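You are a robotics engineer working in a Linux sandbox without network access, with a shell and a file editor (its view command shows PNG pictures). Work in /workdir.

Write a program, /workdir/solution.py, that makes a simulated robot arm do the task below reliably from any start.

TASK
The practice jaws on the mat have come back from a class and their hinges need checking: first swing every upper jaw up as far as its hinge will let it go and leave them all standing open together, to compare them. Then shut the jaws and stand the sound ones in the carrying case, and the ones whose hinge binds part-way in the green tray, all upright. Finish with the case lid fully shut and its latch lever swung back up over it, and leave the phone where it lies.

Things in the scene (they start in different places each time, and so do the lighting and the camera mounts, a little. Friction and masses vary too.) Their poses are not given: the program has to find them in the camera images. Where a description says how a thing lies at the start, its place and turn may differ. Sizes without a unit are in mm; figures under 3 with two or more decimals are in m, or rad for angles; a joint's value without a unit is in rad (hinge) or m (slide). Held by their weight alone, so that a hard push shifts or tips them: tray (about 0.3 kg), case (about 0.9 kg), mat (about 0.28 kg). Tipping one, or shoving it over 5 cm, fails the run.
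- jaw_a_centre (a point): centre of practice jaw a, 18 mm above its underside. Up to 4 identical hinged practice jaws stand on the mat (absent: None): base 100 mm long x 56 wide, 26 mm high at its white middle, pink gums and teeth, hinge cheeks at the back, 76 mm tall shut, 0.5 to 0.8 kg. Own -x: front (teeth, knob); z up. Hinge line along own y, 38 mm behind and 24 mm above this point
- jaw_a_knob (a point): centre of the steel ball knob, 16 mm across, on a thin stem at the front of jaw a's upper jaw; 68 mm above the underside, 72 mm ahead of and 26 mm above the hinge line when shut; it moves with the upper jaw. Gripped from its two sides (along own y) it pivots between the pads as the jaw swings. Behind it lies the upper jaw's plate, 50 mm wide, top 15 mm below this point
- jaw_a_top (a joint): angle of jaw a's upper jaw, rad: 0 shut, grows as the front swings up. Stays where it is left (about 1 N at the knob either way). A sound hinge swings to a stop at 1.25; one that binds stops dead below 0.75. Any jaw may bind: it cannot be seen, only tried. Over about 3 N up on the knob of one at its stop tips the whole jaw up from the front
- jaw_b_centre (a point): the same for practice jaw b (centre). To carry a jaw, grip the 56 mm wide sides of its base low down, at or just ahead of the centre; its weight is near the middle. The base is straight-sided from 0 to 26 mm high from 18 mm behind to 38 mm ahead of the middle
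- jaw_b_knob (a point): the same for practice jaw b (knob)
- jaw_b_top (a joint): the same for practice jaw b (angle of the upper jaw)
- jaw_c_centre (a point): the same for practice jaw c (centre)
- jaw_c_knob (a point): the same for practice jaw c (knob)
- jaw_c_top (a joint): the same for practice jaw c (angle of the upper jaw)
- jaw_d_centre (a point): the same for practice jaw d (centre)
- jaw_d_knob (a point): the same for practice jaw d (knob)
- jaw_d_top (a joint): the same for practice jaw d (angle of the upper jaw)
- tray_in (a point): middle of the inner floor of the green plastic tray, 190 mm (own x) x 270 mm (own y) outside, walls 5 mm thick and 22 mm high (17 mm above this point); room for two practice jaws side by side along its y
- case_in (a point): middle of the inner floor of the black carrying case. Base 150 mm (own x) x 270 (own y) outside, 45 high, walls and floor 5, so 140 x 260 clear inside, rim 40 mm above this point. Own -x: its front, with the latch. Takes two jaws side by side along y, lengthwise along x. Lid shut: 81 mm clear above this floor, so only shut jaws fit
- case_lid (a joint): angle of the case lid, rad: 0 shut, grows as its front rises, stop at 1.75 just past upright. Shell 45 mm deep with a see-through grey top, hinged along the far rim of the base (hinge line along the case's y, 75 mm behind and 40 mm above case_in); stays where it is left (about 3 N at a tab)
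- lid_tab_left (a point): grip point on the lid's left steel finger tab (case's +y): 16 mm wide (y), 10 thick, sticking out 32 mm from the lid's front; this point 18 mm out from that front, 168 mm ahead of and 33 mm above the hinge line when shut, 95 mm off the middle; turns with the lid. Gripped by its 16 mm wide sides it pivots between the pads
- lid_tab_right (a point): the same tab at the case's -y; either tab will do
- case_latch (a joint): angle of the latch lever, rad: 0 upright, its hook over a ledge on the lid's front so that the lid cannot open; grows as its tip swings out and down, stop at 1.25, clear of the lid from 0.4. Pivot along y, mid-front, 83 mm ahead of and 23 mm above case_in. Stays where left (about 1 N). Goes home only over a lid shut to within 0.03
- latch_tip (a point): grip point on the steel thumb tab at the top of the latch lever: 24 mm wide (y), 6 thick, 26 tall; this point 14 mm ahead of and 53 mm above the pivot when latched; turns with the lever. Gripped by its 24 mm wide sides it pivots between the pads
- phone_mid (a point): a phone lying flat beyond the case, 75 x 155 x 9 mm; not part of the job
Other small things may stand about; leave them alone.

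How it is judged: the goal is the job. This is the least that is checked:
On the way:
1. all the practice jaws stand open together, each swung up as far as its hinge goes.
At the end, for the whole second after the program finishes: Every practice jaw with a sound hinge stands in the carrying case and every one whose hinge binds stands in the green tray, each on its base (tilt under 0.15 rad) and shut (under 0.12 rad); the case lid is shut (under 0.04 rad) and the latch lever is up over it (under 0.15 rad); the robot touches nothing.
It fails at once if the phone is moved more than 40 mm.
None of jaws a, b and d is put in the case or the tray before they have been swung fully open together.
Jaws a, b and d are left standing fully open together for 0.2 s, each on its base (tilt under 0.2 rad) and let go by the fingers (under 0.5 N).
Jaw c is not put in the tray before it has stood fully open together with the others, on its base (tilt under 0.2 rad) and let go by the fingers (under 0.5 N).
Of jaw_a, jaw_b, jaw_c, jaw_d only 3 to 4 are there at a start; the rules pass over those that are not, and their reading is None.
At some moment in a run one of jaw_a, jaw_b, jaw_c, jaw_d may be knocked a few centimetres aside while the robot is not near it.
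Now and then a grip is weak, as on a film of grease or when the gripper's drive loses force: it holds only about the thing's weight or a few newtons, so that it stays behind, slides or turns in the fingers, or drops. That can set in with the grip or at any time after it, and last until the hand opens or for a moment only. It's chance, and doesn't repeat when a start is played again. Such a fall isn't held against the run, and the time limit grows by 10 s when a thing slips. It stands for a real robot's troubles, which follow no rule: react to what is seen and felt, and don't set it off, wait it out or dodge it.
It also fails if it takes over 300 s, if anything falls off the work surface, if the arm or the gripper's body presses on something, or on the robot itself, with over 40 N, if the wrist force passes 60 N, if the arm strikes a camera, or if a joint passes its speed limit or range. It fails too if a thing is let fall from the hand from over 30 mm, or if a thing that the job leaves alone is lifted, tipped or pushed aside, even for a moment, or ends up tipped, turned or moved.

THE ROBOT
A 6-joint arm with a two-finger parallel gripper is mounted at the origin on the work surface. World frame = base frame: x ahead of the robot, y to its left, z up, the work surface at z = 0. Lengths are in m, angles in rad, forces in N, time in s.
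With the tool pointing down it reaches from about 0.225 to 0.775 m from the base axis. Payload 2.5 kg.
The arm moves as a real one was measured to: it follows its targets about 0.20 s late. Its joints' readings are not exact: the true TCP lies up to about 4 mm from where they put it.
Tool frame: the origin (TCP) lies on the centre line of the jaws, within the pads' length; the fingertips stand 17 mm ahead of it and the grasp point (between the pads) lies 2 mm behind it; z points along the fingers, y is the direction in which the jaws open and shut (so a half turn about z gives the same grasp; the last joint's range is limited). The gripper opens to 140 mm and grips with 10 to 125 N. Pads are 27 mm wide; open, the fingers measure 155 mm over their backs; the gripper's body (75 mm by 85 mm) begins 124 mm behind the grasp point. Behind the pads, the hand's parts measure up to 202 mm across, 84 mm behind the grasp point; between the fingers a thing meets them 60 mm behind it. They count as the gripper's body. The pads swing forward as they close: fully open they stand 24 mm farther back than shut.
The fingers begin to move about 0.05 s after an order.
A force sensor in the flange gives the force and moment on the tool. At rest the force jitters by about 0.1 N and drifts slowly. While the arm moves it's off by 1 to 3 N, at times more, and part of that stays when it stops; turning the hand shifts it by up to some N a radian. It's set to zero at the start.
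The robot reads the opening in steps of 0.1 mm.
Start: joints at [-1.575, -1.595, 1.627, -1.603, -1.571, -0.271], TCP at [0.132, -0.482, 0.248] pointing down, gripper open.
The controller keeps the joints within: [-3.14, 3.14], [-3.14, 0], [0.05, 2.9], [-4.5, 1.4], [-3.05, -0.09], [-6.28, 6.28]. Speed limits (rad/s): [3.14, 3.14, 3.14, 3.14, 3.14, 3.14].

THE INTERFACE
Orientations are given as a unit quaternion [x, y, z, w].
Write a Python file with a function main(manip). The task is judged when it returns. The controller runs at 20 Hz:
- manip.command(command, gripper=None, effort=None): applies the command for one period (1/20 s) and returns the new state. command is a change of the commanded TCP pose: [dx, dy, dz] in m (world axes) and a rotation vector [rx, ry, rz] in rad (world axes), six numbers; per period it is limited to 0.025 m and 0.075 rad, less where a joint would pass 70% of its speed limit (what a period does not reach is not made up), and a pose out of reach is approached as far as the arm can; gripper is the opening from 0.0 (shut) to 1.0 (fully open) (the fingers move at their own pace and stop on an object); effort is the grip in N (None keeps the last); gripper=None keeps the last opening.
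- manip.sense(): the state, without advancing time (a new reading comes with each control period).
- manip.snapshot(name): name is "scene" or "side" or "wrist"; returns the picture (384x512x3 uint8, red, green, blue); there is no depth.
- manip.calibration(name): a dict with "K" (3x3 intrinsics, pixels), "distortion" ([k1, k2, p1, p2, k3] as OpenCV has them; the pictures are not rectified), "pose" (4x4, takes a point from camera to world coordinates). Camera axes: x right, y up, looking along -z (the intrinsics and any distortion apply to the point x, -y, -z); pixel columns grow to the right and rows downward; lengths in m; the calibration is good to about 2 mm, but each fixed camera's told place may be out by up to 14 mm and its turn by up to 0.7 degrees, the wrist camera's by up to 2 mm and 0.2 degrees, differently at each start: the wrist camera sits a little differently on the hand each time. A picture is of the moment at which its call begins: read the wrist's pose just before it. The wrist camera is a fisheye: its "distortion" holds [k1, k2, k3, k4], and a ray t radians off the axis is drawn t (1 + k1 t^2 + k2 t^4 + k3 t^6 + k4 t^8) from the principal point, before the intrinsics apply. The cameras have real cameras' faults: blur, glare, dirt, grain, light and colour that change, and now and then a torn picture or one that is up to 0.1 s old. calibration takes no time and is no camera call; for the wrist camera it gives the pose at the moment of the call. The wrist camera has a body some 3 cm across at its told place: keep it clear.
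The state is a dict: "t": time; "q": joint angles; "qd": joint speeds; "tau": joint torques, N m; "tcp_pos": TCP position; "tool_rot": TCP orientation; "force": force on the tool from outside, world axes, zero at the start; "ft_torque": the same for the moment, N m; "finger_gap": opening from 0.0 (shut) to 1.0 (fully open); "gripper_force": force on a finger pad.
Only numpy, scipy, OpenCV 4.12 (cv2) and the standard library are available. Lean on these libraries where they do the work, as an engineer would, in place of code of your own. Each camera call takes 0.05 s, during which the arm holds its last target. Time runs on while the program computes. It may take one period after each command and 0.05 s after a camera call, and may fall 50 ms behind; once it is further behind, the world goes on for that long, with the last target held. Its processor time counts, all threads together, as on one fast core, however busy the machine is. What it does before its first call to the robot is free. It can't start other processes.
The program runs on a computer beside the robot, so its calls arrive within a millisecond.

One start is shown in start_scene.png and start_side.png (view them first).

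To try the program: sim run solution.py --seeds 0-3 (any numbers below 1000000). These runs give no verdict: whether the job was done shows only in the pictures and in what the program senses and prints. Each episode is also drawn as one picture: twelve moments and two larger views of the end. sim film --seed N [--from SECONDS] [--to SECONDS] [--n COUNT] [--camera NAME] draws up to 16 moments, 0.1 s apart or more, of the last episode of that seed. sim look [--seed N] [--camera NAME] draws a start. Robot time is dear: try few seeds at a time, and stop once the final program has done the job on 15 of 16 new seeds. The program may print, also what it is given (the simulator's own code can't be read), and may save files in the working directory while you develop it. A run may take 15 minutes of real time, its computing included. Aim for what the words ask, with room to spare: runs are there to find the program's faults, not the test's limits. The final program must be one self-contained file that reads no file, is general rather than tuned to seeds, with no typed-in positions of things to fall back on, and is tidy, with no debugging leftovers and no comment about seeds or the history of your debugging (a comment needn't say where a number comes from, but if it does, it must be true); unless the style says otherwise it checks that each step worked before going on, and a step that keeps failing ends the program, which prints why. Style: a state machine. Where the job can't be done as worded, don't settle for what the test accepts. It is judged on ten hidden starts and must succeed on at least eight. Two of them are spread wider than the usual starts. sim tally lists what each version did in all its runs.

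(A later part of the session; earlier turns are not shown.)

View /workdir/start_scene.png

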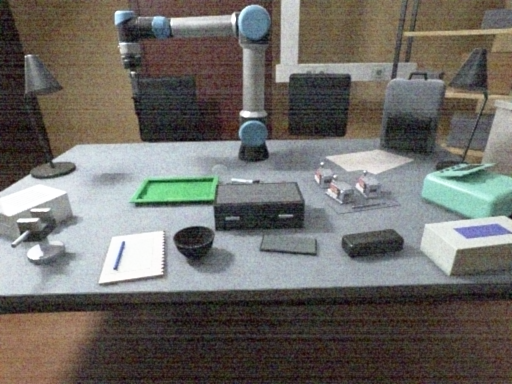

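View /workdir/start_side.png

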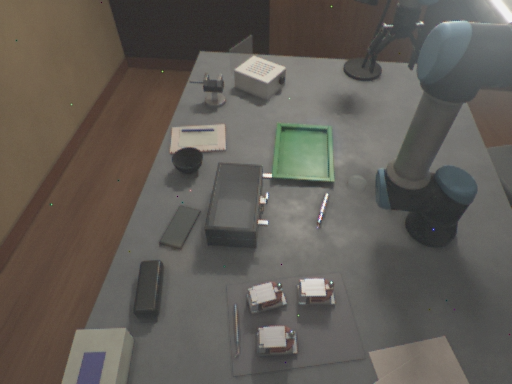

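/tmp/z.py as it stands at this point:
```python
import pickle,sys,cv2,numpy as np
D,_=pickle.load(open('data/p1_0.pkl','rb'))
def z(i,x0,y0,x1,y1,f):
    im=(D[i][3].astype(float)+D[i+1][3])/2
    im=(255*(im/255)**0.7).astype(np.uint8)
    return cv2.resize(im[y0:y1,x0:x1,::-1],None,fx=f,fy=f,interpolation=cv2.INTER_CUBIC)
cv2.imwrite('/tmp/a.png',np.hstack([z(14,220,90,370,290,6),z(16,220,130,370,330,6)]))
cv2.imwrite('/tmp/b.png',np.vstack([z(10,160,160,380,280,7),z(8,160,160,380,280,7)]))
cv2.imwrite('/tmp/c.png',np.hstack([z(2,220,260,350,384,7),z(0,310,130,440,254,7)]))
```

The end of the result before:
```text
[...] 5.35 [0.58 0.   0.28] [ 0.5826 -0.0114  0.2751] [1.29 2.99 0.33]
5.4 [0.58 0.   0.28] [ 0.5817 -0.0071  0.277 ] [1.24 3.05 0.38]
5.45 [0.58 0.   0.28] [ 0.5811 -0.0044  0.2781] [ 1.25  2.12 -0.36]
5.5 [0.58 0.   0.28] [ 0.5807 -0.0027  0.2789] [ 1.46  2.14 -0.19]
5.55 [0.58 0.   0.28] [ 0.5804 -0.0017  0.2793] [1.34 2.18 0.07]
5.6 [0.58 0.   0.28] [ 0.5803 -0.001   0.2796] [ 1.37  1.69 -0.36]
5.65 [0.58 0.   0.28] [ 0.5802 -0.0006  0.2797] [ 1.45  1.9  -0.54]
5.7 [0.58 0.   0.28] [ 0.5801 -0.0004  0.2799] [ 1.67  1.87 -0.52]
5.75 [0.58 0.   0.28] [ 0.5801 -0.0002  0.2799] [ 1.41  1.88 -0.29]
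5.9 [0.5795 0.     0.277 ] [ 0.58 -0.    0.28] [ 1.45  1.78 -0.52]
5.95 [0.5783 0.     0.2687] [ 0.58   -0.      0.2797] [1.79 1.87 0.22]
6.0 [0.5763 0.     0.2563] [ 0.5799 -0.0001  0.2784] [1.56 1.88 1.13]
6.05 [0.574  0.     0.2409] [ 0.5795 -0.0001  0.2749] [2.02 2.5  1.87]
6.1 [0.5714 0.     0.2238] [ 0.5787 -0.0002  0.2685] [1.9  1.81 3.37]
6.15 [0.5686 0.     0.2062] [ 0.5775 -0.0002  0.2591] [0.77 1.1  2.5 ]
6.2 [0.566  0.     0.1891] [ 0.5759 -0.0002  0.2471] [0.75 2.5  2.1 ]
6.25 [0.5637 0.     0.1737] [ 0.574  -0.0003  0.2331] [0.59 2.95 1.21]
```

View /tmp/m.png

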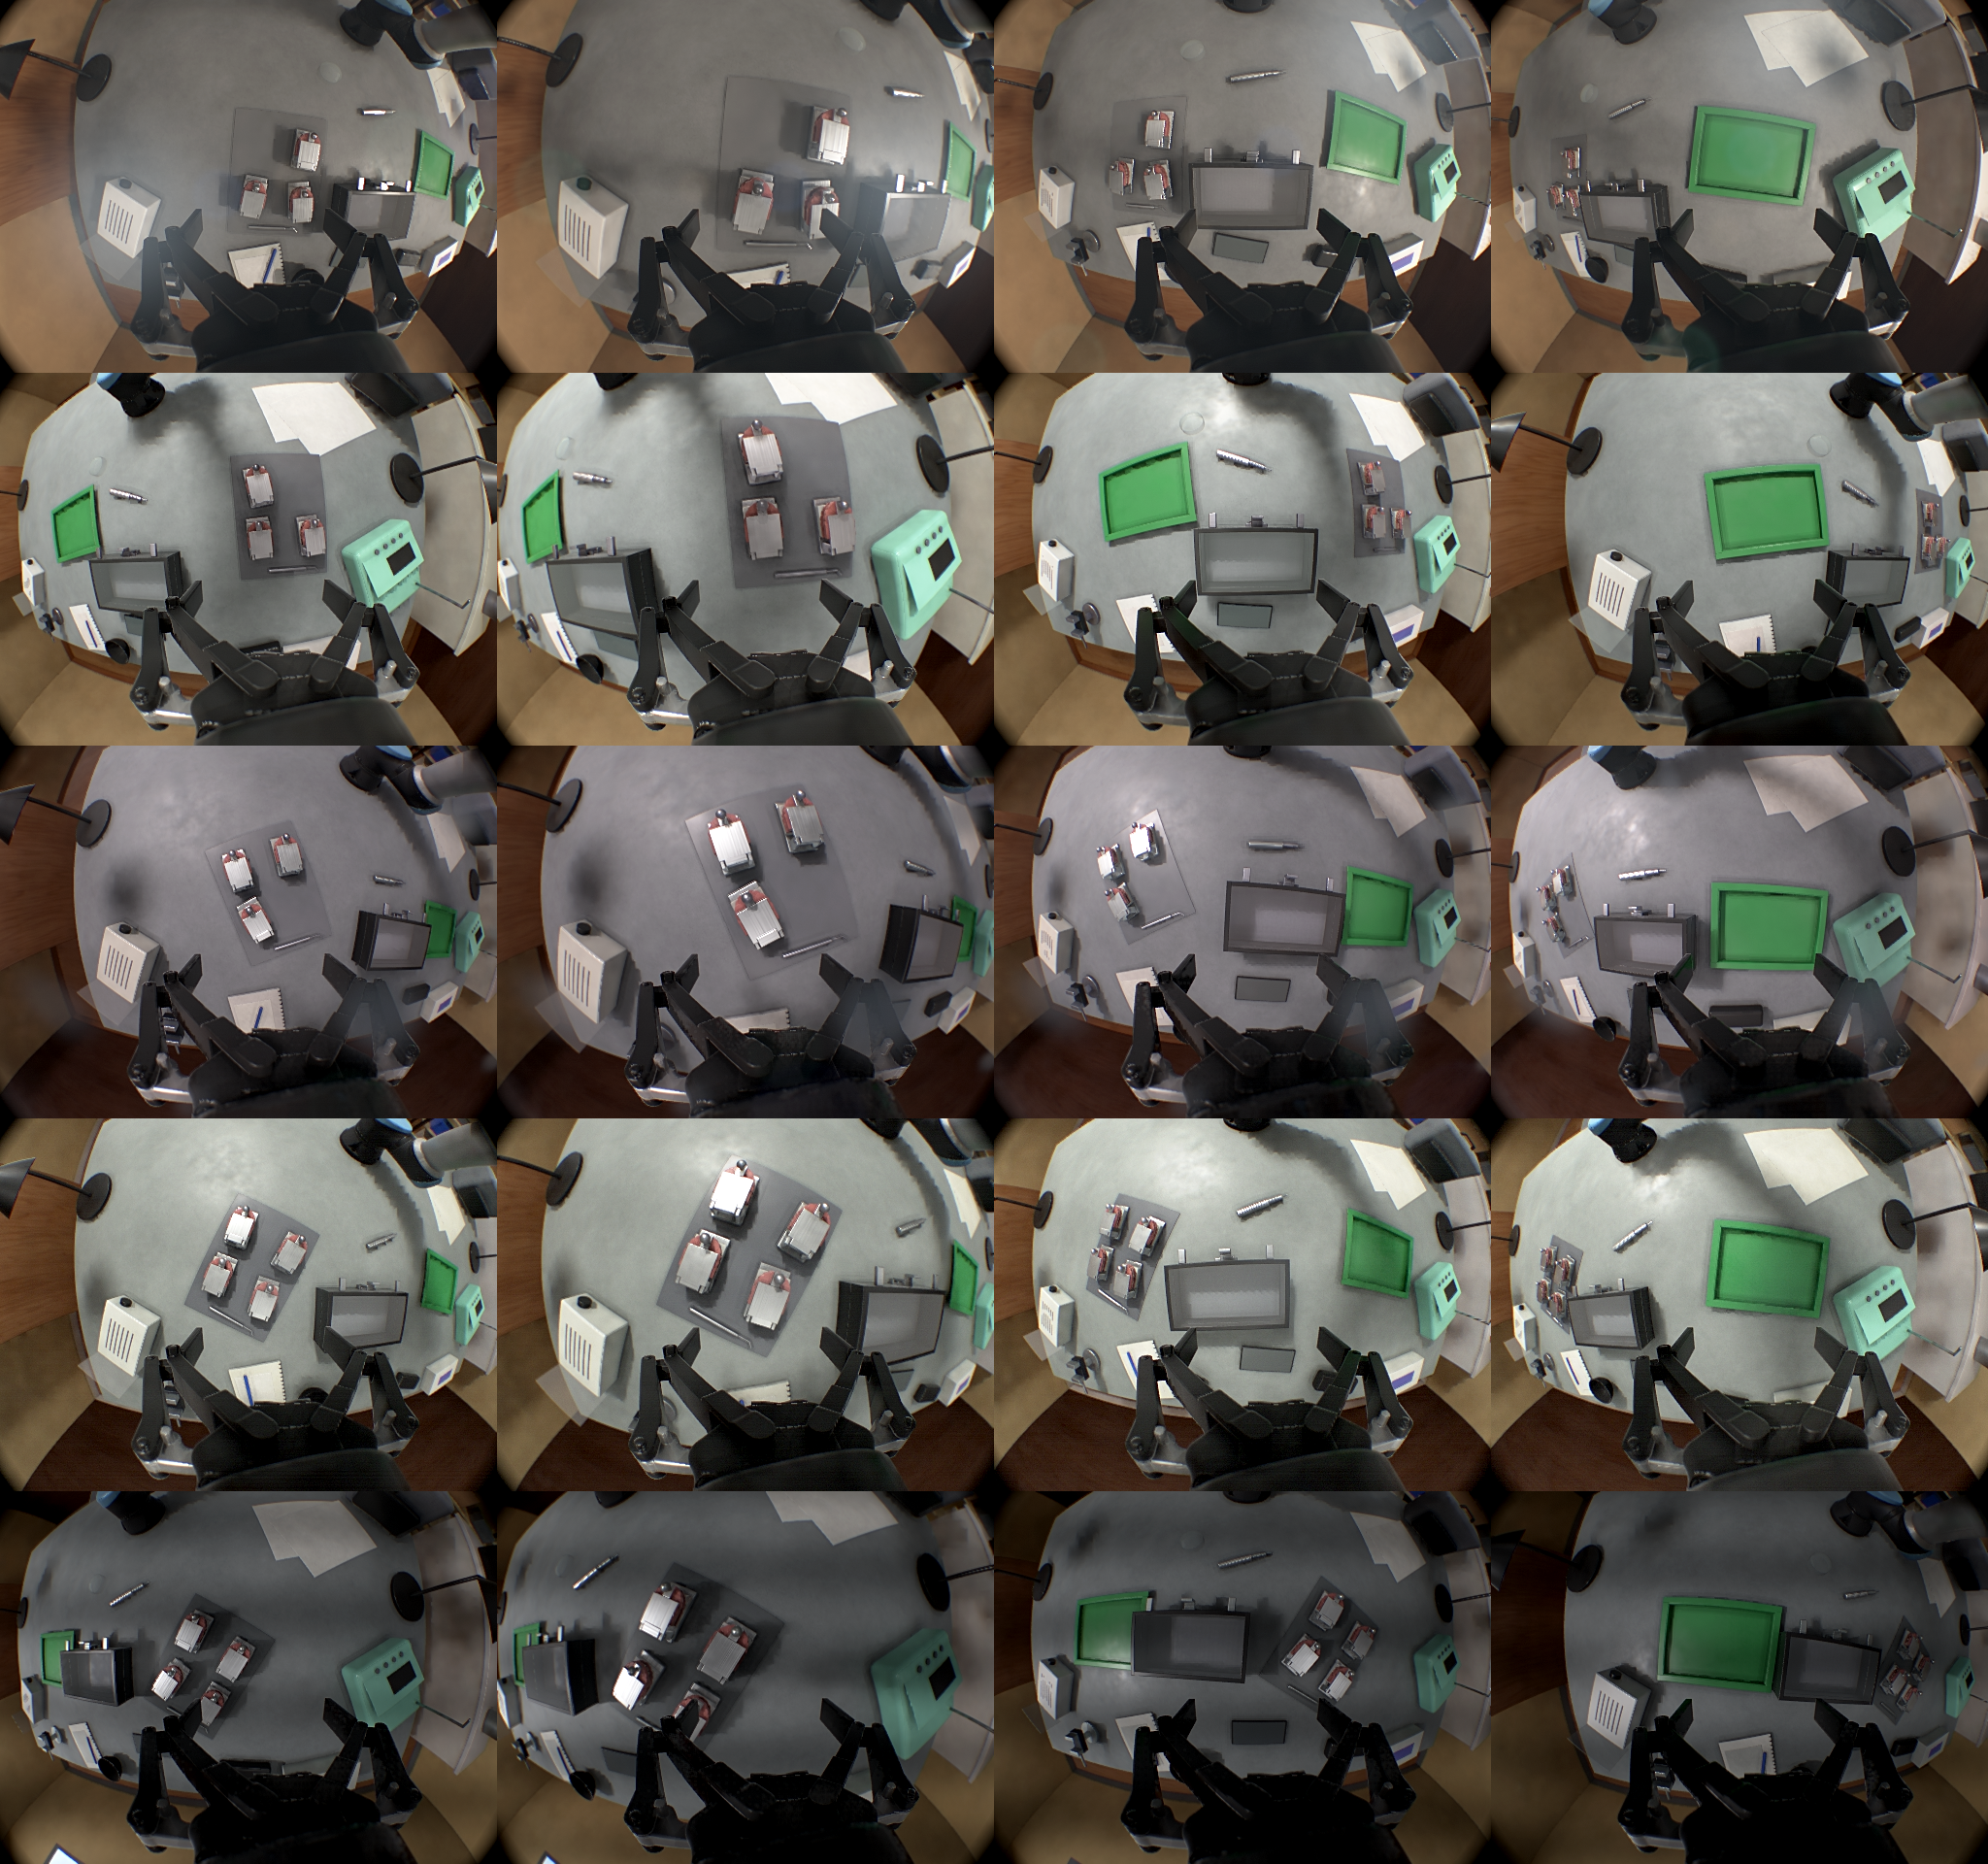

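```bash
cd /workdir; cat > dev/ortho.py <<'E'
import pickle,cv2,numpy as np
def proj(c,P):
    T=c['pose'];Q=(P-T[:3,3])@T[:3,:3]*[1,-1,-1]
    return cv2.fisheye.projectPoints(Q.reshape(-1,1,3),np.zeros(3),np.zeros(3),c['K'],c['distortion'])[0].reshape(P.shape[:-1]+(2,))
def ortho(c,im,x,y,yaw,z,hx,hy,res,grid=0.01):
    a=np.arange(-hx,hx,res);b=np.arange(-hy,hy,res);A,B=np.meshgrid(a,b,indexing='ij')
    P=np.stack([x+A*np.cos(yaw)-B*np.sin(yaw),y+A*np.sin(yaw)+B*np.cos(yaw),A*0+z],-1)
    uv=proj(c,P).astype(np.float32)
    o=cv2.remap(im,uv[...,0],uv[...,1],cv2.INTER_CUBIC)[:,:,::-1].copy()
    o=(255*(o/255.)**0.7).astype(np.uint8)
    for g in np.arange(-.3,.3,grid):
        for h in np.arange(-.3,.3,grid):
            cv2.circle(o,(int(round((h+hy)/res)),int(round((g+hx)/res))),1,(0,255,255) if abs(g*h)>1e-9 else (255,255,0),-1)
    return o
E
cat > /tmp/z.py <<'E'
import sys;sys.path.insert(0,'dev')
from ortho import *
D,_=pickle.load(open('data/p1_0.pkl','rb'))
def tri(obs):
    A=np.zeros((3,3));b=np.zeros(3)
    for i,uv in obs:
        c=D[i][1];n=cv2.fisheye.undistortPoints(np.array([[uv]],float),c['K'],c['distortion'])[0,0]
        d=c['pose'][:3,:3]@[n[0],-n[1],-1];d/=np.linalg.norm(d);M=np.eye(3)-np.outer(d,d);A+=M;b+=M@c['pose'][:3,3]
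    return np.linalg.solve(A,b)
def o(a,b): return [(14,(220+(a[0]+.5)/6-.5,90+(a[1]+.5)/6-.5)),(16,(220+(b[0]-900+.5)/6-.5,130+(b[1]+.5)/6-.5))]
for n,a,b in [('knob',(243,147),(1143,325)),('knob2',(697,197),(1617,353)),('knob3',(203,645),(1105,795)),('plateFL',(135,193),(1033,353)),('plateFR',(325,227),(1230,392)),('footFL',(155,115),(1055,215)),('footFR',(340,150),(1245,252)),('back',(88,440),(992,597))]:
    print(n,tri(o(a,b)).round(4))
ims=[]
for i in (14,16):
  ims.append(np.hstack([ortho(D[i][1],D[i][3],0.399,0.2965,-0.17,z,0.07,0.045,0.0002) for z in (0.009,0.025,0.056,0.071)]))
cv2.imwrite('/tmp/a.png',np.vstack(ims))
E
python3 /tmp/z.py
```

View /tmp/a.png

```text
knob [0.3667 0.3192 0.0684]
knob2 [0.3724 0.4354 0.068 ]
knob3 [0.4895 0.3098 0.0684]
plateFL [0.3759 0.2927 0.0537]
plateFR [0.385  0.3403 0.0563]
footFL [0.3454 0.2959 0.0106]
footFR [0.3556 0.3488 0.0097]
back [0.4394 0.2807 0.0533]
```

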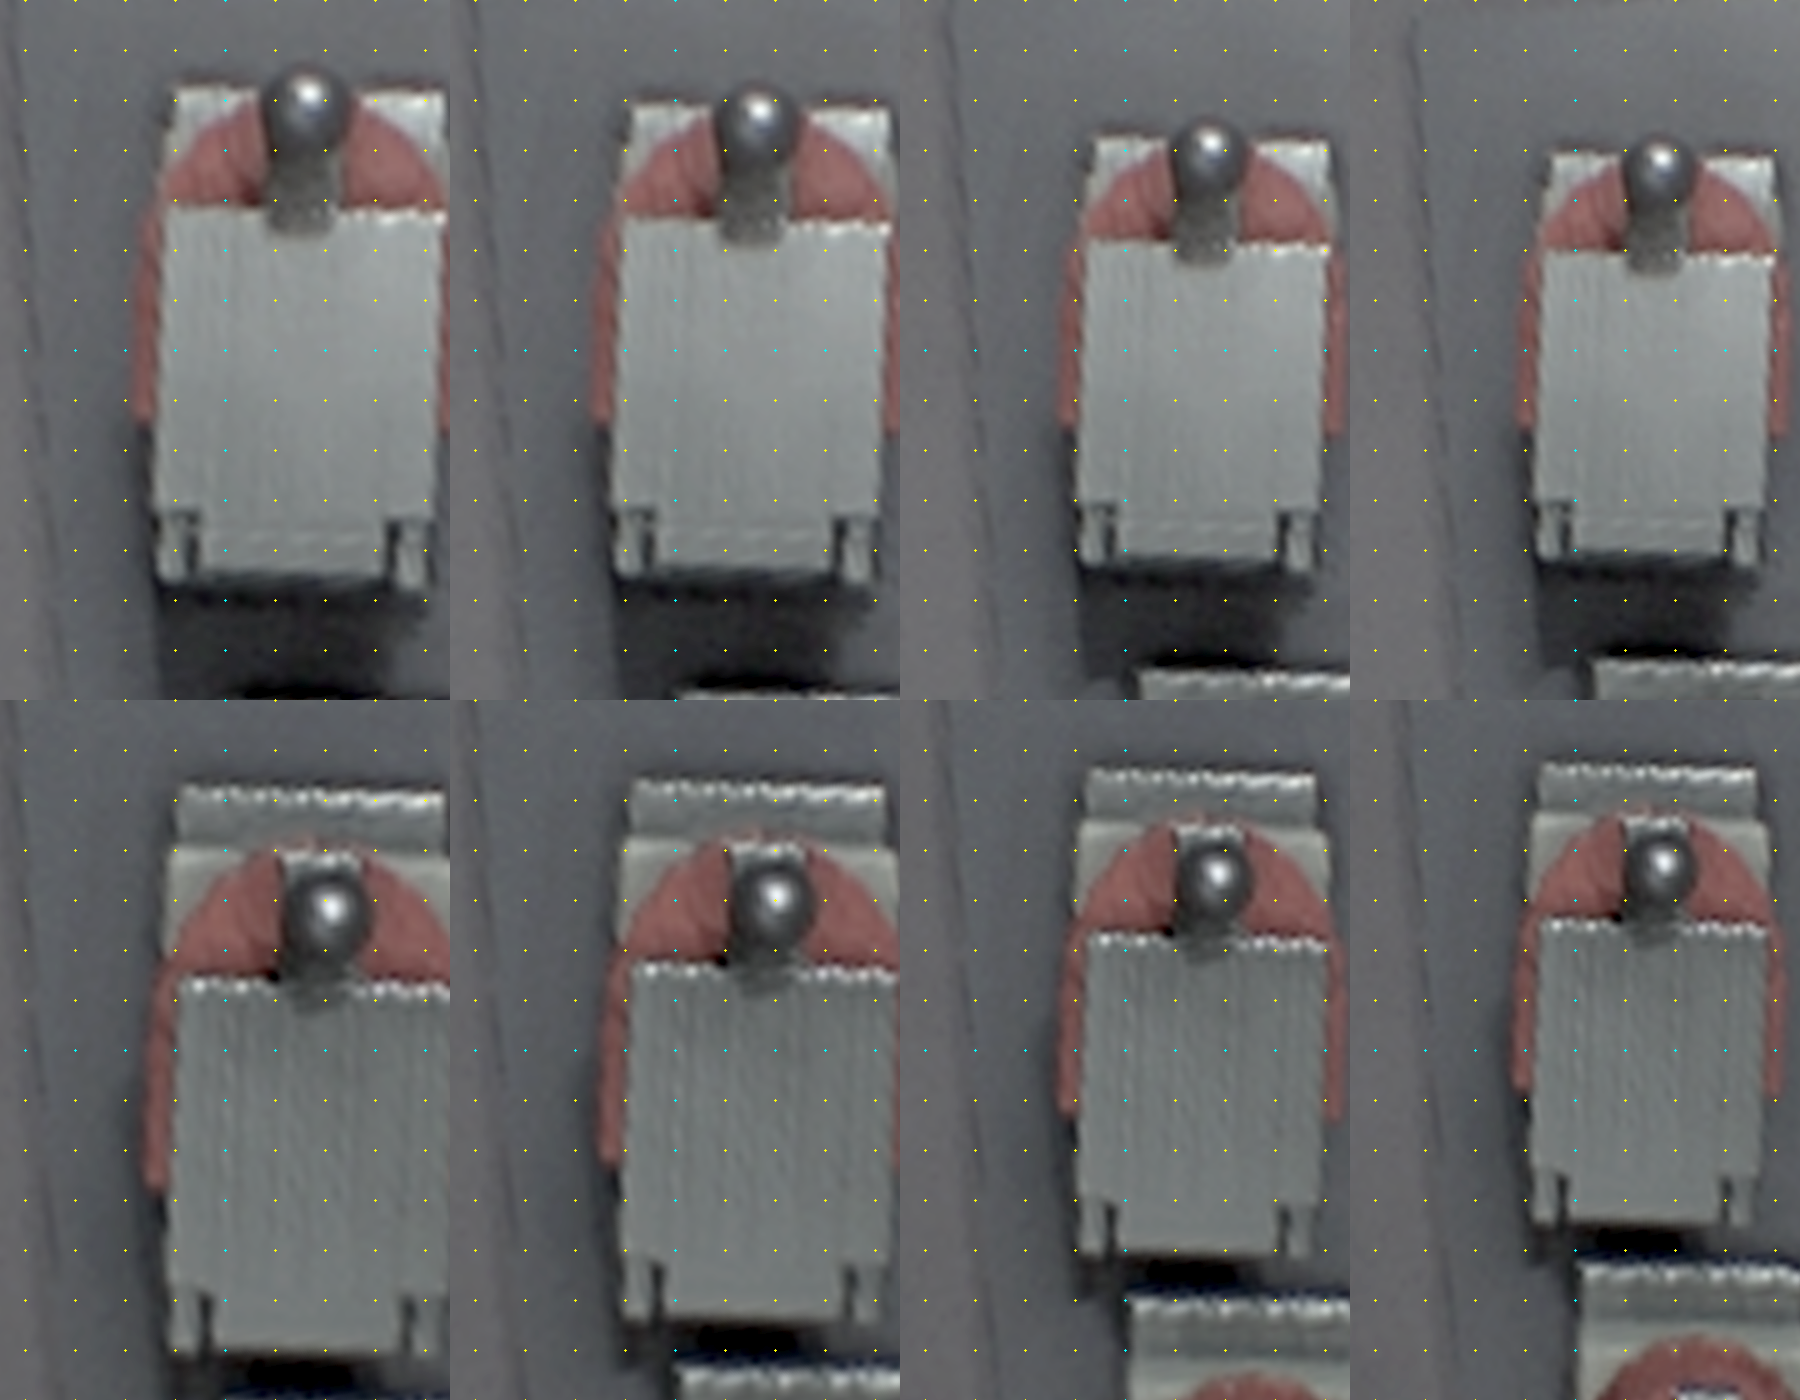

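```bash
cd /workdir; cat > /tmp/z.py <<'E'
import sys;sys.path.insert(0,'dev')
from ortho import *
D,_=pickle.load(open('data/p1_0.pkl','rb'))
ims=[]
for i in (14,16):
  ims.append(np.hstack([ortho(D[i][1],D[i][3],0.400,0.3125,-0.2,z,0.07,0.045,0.0002) for z in (0.009,0.02,0.047,0.054)]))
cv2.imwrite('/tmp/a.png',np.vstack(ims))
ims=[]
for i in (8,10):
  ims.append(np.hstack([ortho(D[i][1],D[i][3],0.565,0.0,-0.03,z,0.13,0.16,0.00035) for z in (0.0,0.09)]))
cv2.imwrite('/tmp/b.png',np.vstack(ims))
E
python3 /tmp/z.py
```

View /tmp/a.png

View /tmp/b.png

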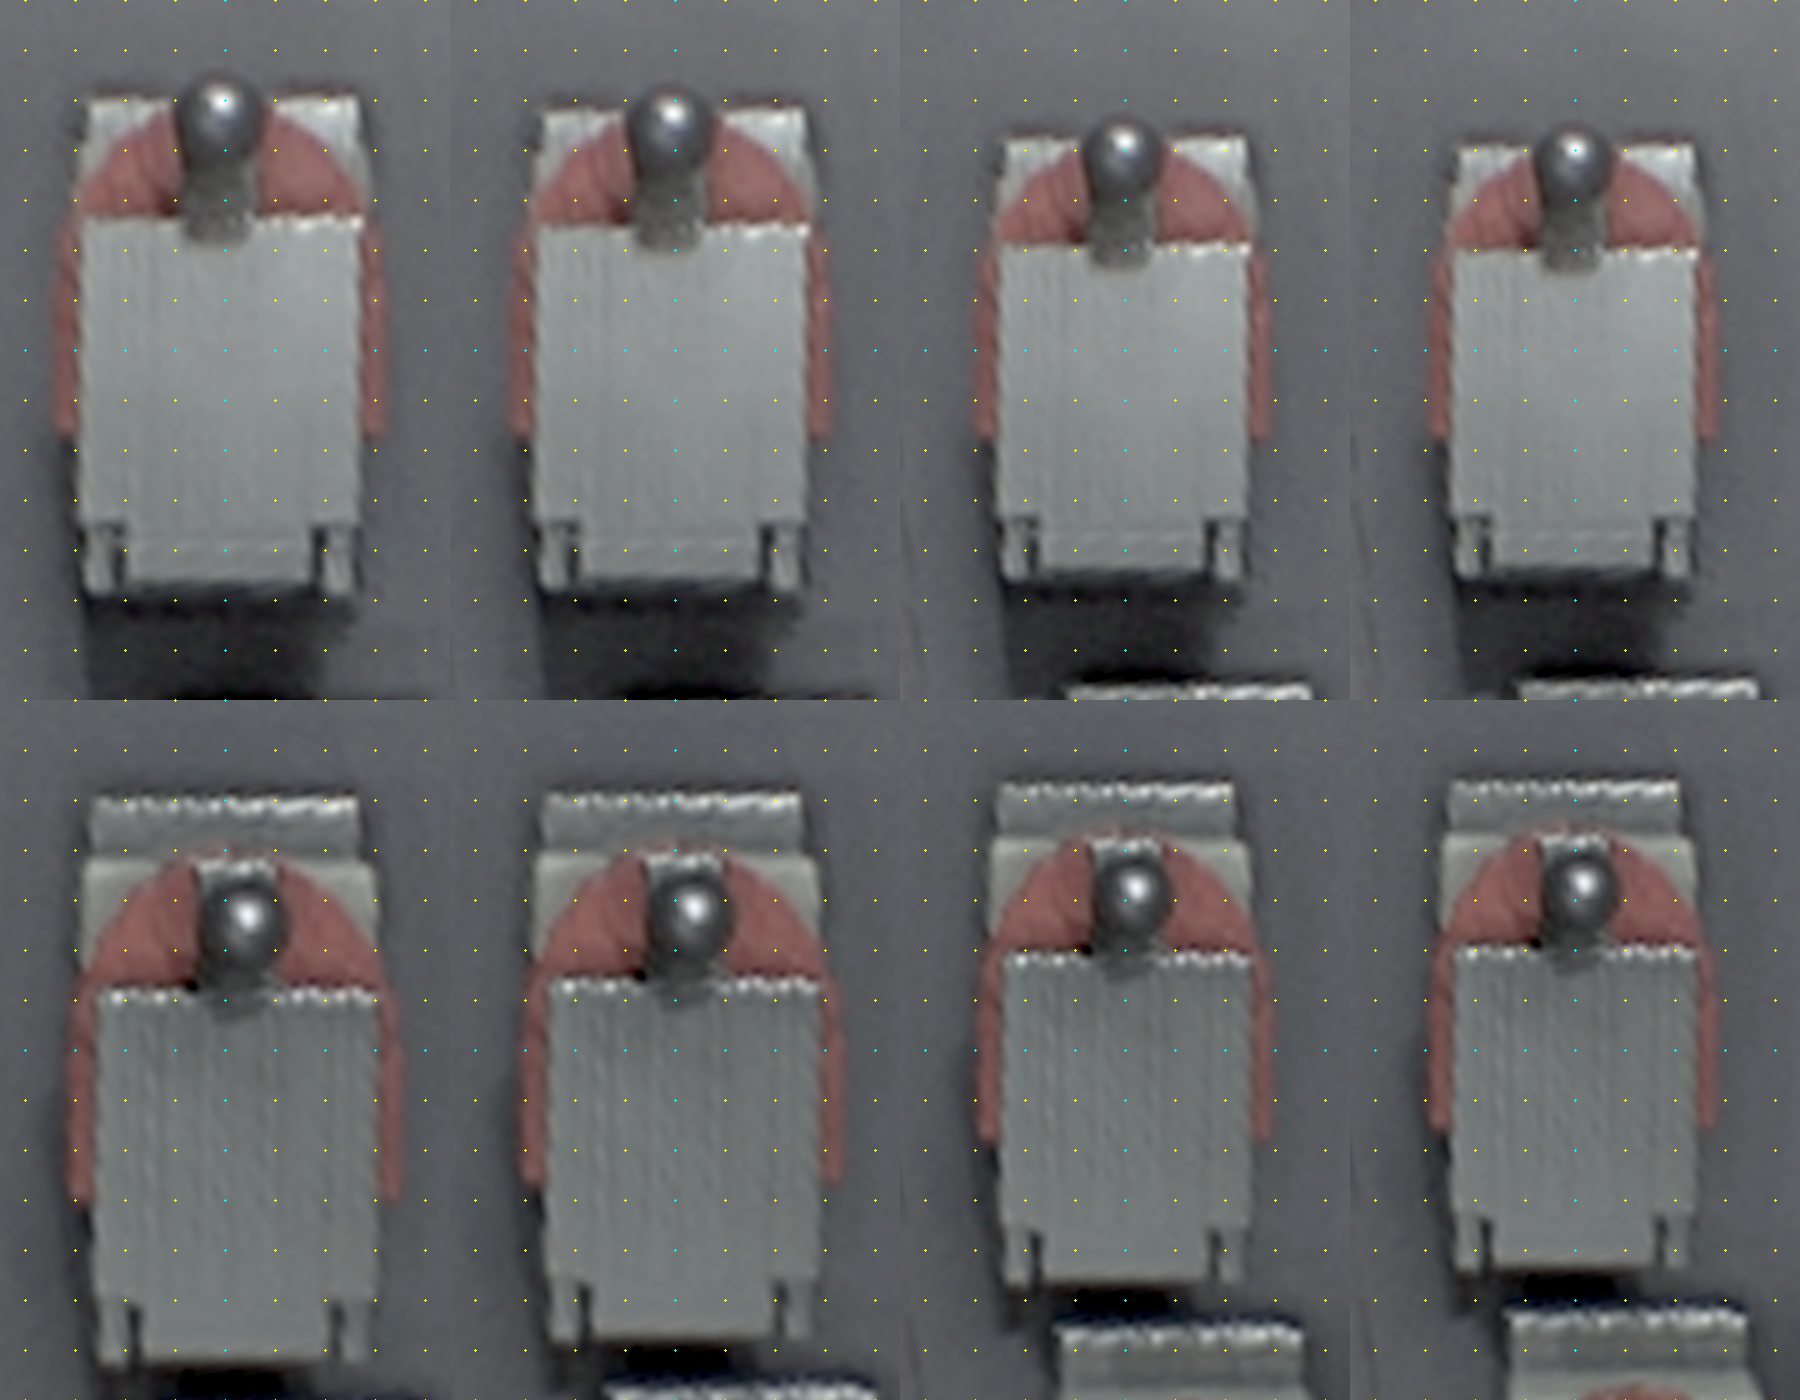

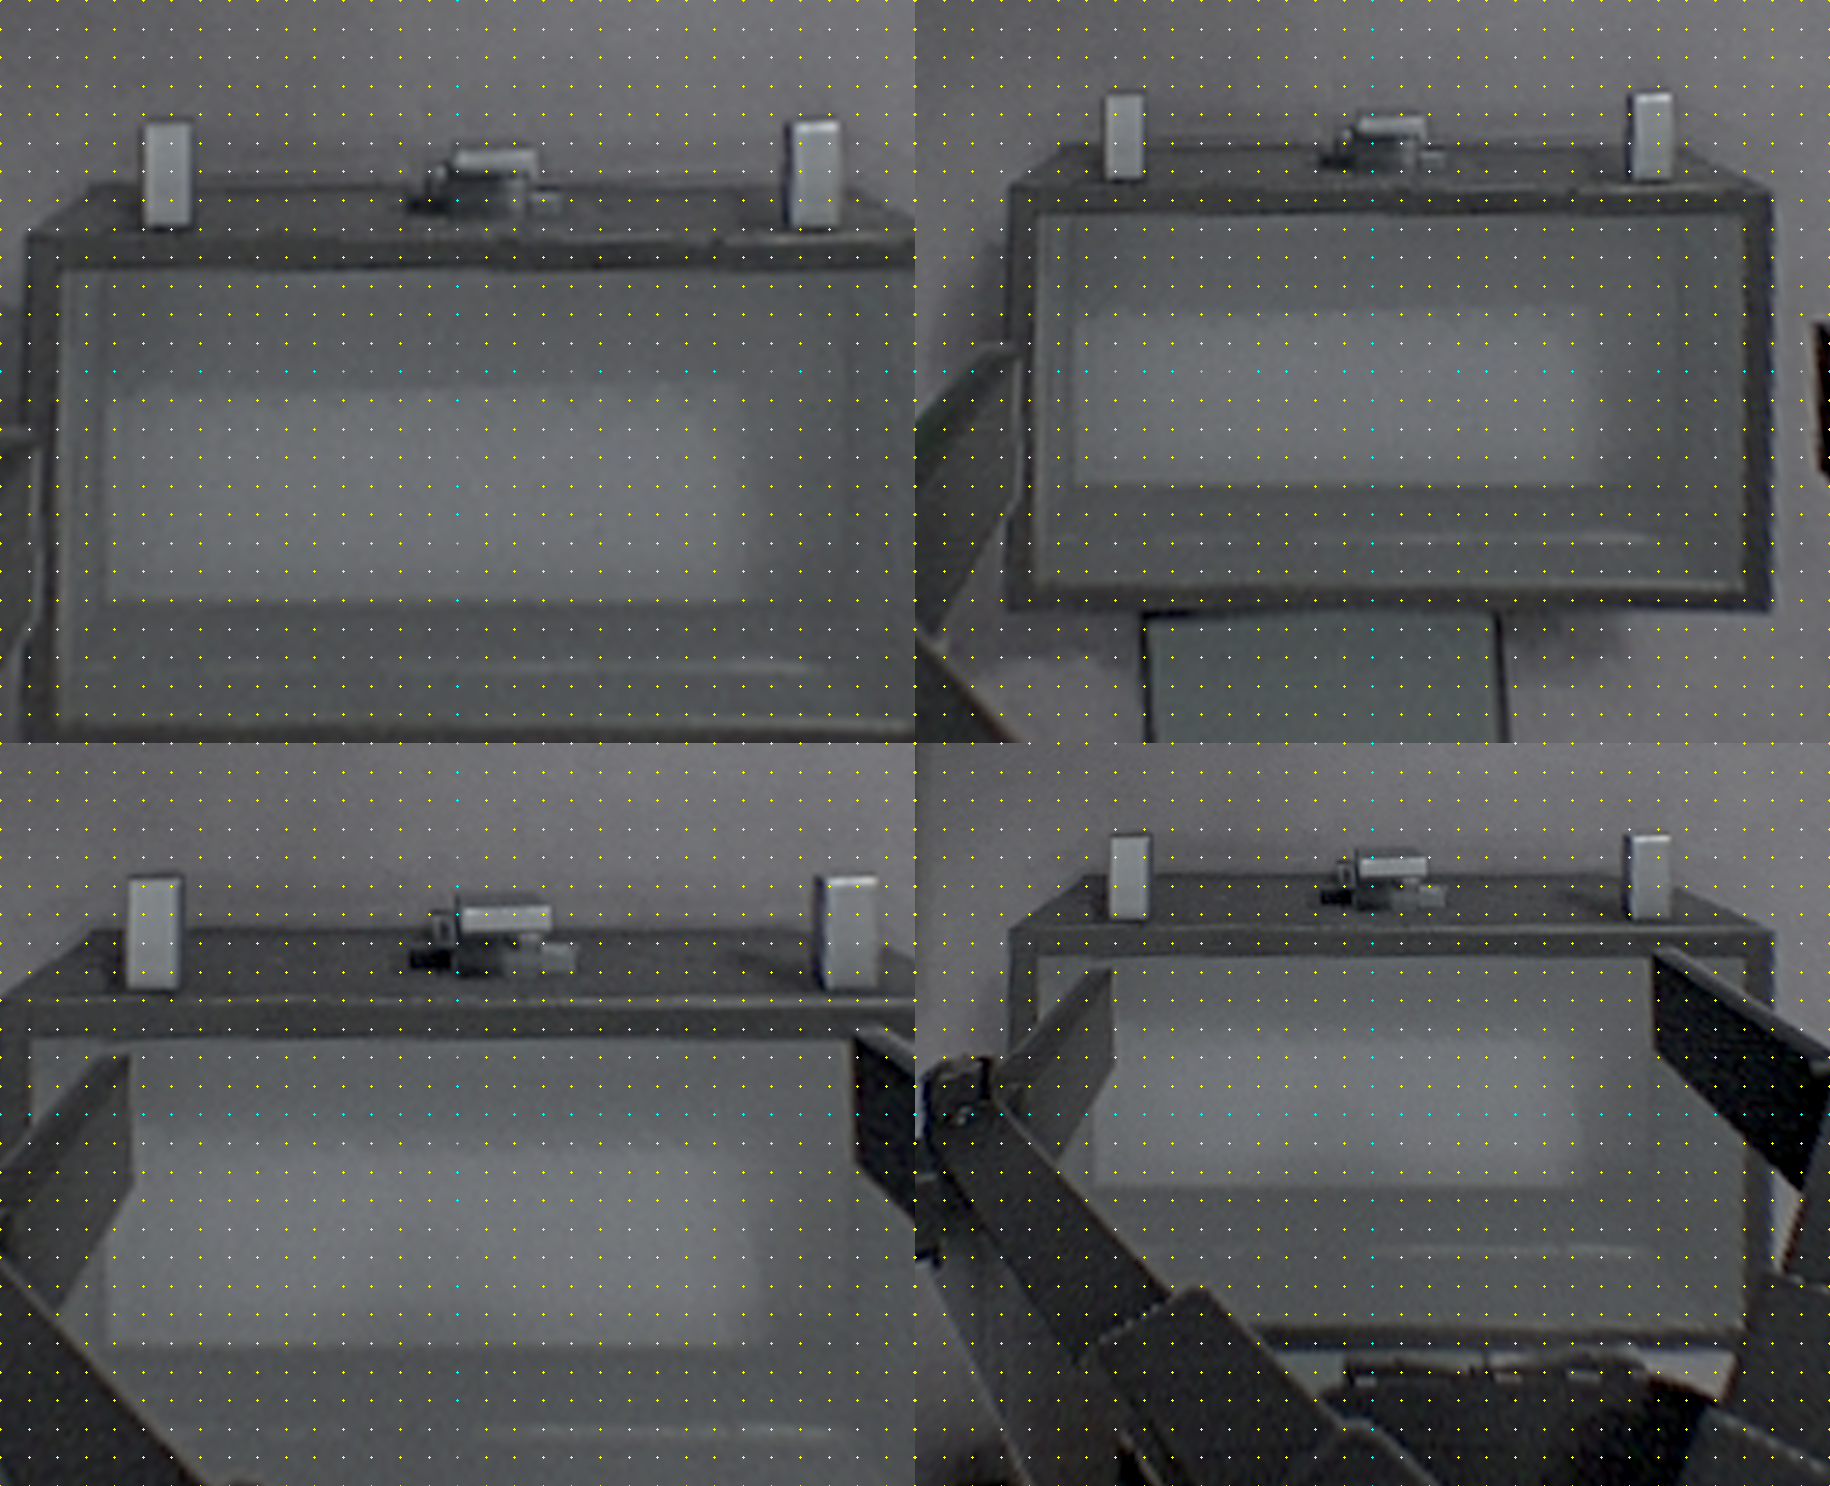

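```bash
cd /workdir; cat > /tmp/z.py <<'E'
import sys;sys.path.insert(0,'dev')
from ortho import *
D,_=pickle.load(open('data/p1_0.pkl','rb'))
def bp(i,u,v,z):
    c=D[i][1];n=cv2.fisheye.undistortPoints(np.array([[[220+(u+.5)/6-.5,90+(v+.5)/6-.5]]],float),c['K'],c['distortion'])[0,0]
    d=c['pose'][:3,:3]@[n[0],-n[1],-1];o=c['pose'][:3,3];return o+d*(z-o[2])/d[2]
for a,b,k in [((135,193),(88,440),(243,147)),((592,255),(595,495),(697,197)),((103,672),(70,885),(203,645)),((550,745),(527,945),(660,712))]:
    d=bp(14,*b,.054)-bp(14,*a,.054);print(np.arctan2(d[1],d[0]),bp(14,*k,.0684))
E
python3 /tmp/z.py
cat > dev/probe2.py <<'E'
import numpy as np, pickle, glob
from scipy.spatial.transform import Rotation as R
def down(yaw):
    c,s=np.cos(yaw),np.sin(yaw)
    return R.from_matrix(np.array([[-c,-s,0],[-s,c,0],[0,0,-1.]]))
class A:
    def __init__(s,m):
        s.m=m; s.st=st=m.sense(); s.p=np.array(st['tcp_pos']); s.r=R.from_quat(st['tool_rot']); s.log=[]; s.tag=''; s.x=None
    def step(s,p,r=None,g=None,e=None):
        r=s.r if r is None else r
        s.st=st=s.m.command(np.r_[p-s.p,(r*s.r.inv()).as_rotvec()],g,e); s.p=np.array(p); s.r=r; s.log.append((s.tag,s.x,s.p,st)); return st
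    def hold(s,n,g=None,e=None):
        return np.mean([s.step(s.p,None,g,e)['force'] for i in range(n)][-3:],0)
    def go(s,p,r=None,v=0.25,g=None,w=9):
        p=np.array(p,float); p0=s.p; r0=s.r; r=r0 if r is None else r
        rv=(r*r0.inv()).as_rotvec()
        if np.linalg.norm(rv)>2.5 and rv[2]>0: rv=rv*(1-2*np.pi/np.linalg.norm(rv))
        T=max(np.linalg.norm(p-p0)/v,np.linalg.norm(rv)/0.8,.4); n=int(T*20)+1
        for i in range(1,n+1):
            u=i/n;u=u*u*(3-2*u); s.step(p0+(p-p0)*u,R.from_rotvec(rv*u)*r0,g)
        s.hold(w)
def main(m):
    a=A(m); D=[]
    def snap(tag,n='wrist'):
        c=m.calibration(n); st=m.sense(); D.append((tag,c,st,m.snapshot(n)))
    def touch(z0):
        f0=a.hold(4)
        while a.st['force'][2]-f0[2]<6 and a.p[2]>z0: a.step(a.p-[0,0,0.0003])
        a.hold(8); print('touch',a.st['tcp_pos'],a.p,a.st['force']-f0,a.st['finger_gap']); a.go(a.p+[0,0,0.008])
    def arc(tag,yaw,arm,a0,a1,rate,flim,extra,gain):
        # arm: (ahead, above) of hinge when shut
        ex=np.array([np.cos(yaw),np.sin(yaw),0]);ez=np.array([0,0,1.]);ey=np.cross(ez,ex)
        rad=np.hypot(*arm);ph=np.arctan2(arm[1],arm[0]);sg=np.sign(a1-a0)
        if arm[2:]: pass
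        f0=a.hold(6); a.tag=tag+' grip'; a.x=(a0,f0*0); a.hold(10,0.0,10); print(tag,'gap',a.st['finger_gap']*140,'F',a.st['force']-f0)
        U=lambda t:-np.cos(t+ph)*ex+np.sin(t+ph)*ez
        c=a.p-rad*U(a0); th=a0; a.tag=tag; end=a1; hit=False; k=0
        while k<8:
            if (end-th)*sg>0: th+=sg*rate/20
            else: k+=1
            tm=th-sg*rate*0.2*(k<3); u=U(tm); t=U(tm+np.pi/2); f=a.st['force']-f0
            fl=np.array([f@t,f@u,f@ey]); a.x=(th,fl)
            for w,ff in ((u,fl[1]),(ey,fl[2])): c=c+w*np.clip(gain*np.sign(ff)*max(abs(ff)-0.5,0),-3e-4,3e-4)
            if not hit and -fl[0]*sg>flim and abs(th-a0)>0.25: hit=True; end=th+sg*min(extra,abs(a1-th))
            a.step(c+rad*U(th))
        snap(tag+' held'); a.tag='rel'; a.hold(8,0.28); print(tag,'end',th,'F after',a.st['force']-f0); a.tag=''
        return th
    a.go([0.42,-0.3,0.25],down(0),g=0.0); a.go([0.42,0.13,0.2]); a.go([0.42,0.15,0.03]); touch(0.005); a.hold(8,0.45); touch(0.0);a.go([0.42,0.15,0.16])
    J=[((0.4895,0.3098),YAW3),((0.3667,0.3192),-0.2),((0.3724,0.4354),YAW2),(K4,YAW4)]
    for i,(k,y) in enumerate(J):
        a.go([*k,0.17],down(y),g=0.28); a.go([*k,0.0785]); snap(f'j{i} pre')
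        arc(f'j{i}',y,(0.072,0.026),0,1.32,[0.3,0.5,0.3,0.2][i],2.4,0.12,4e-5)
        snap(f'j{i} rel'); a.go([*a.p[:2],0.18]); snap(f'j{i} up')
    a.hold(2,1.0)
    for p in ([0.45,0.31,0.17],[0.57,0.31,0.17],[0.45,0.43,0.17],[0.57,0.43,0.17],[0.55,0.37,0.25],[0.38,0.37,0.17]):
        a.go(p,down(0)); snap('open')
    a.go([0.42,0.2,0.17]); a.go([0.42,0.2,0.12],R.from_rotvec([0.6,0,0])*down(0)); snap('tilt'); a.go([0.42,0.2,0.17],down(0))
    snap('side','side');snap('scene','scene')
    y=-0.03;C=np.array([0.5747,0.0067,0]);Rz=R.from_rotvec([0,0,y])
    p=C+Rz.apply([-0.097,0,0.081+0.006]); a.go([*p[:2],0.17],down(y),g=0.33); a.go(p); snap('latch pre')
    arc('latch',y,(0.014,0.053),0,-1.0,0.5,8,0,4e-5); snap('latch rel'); a.go([*a.p[:2],0.17]);snap('latch up')
    p=C+Rz.apply([-0.093,0.095,0.078+0.003]); a.go([*p[:2],0.17],down(y),g=0.28); a.go(p); snap('lid pre')
    arc('lid',y,(0.168,0.033),0,1.65,0.35,10,0,4e-5); snap('lid rel'); a.go([*a.p[:2],0.29]); snap('lid up')
    a.go([0.58,0,0.29],g=1.0);snap('case');a.go([0.52,0,0.29]);snap('case');a.go([0.52,0,0.17]);snap('case')
    pickle.dump((D,a.log),open('/workdir/data/p2.pkl','wb'))
E
```

```text
-0.1897890803665285 [0.36672986 0.31942868 0.0684    ]
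0.03315605473332951 [0.37246396 0.43533996 0.0684    ]
-0.1784516168339831 [0.48950972 0.30961552 0.0684    ]
-0.016973591800346268 [0.50774521 0.43064786 0.0684    ]
```

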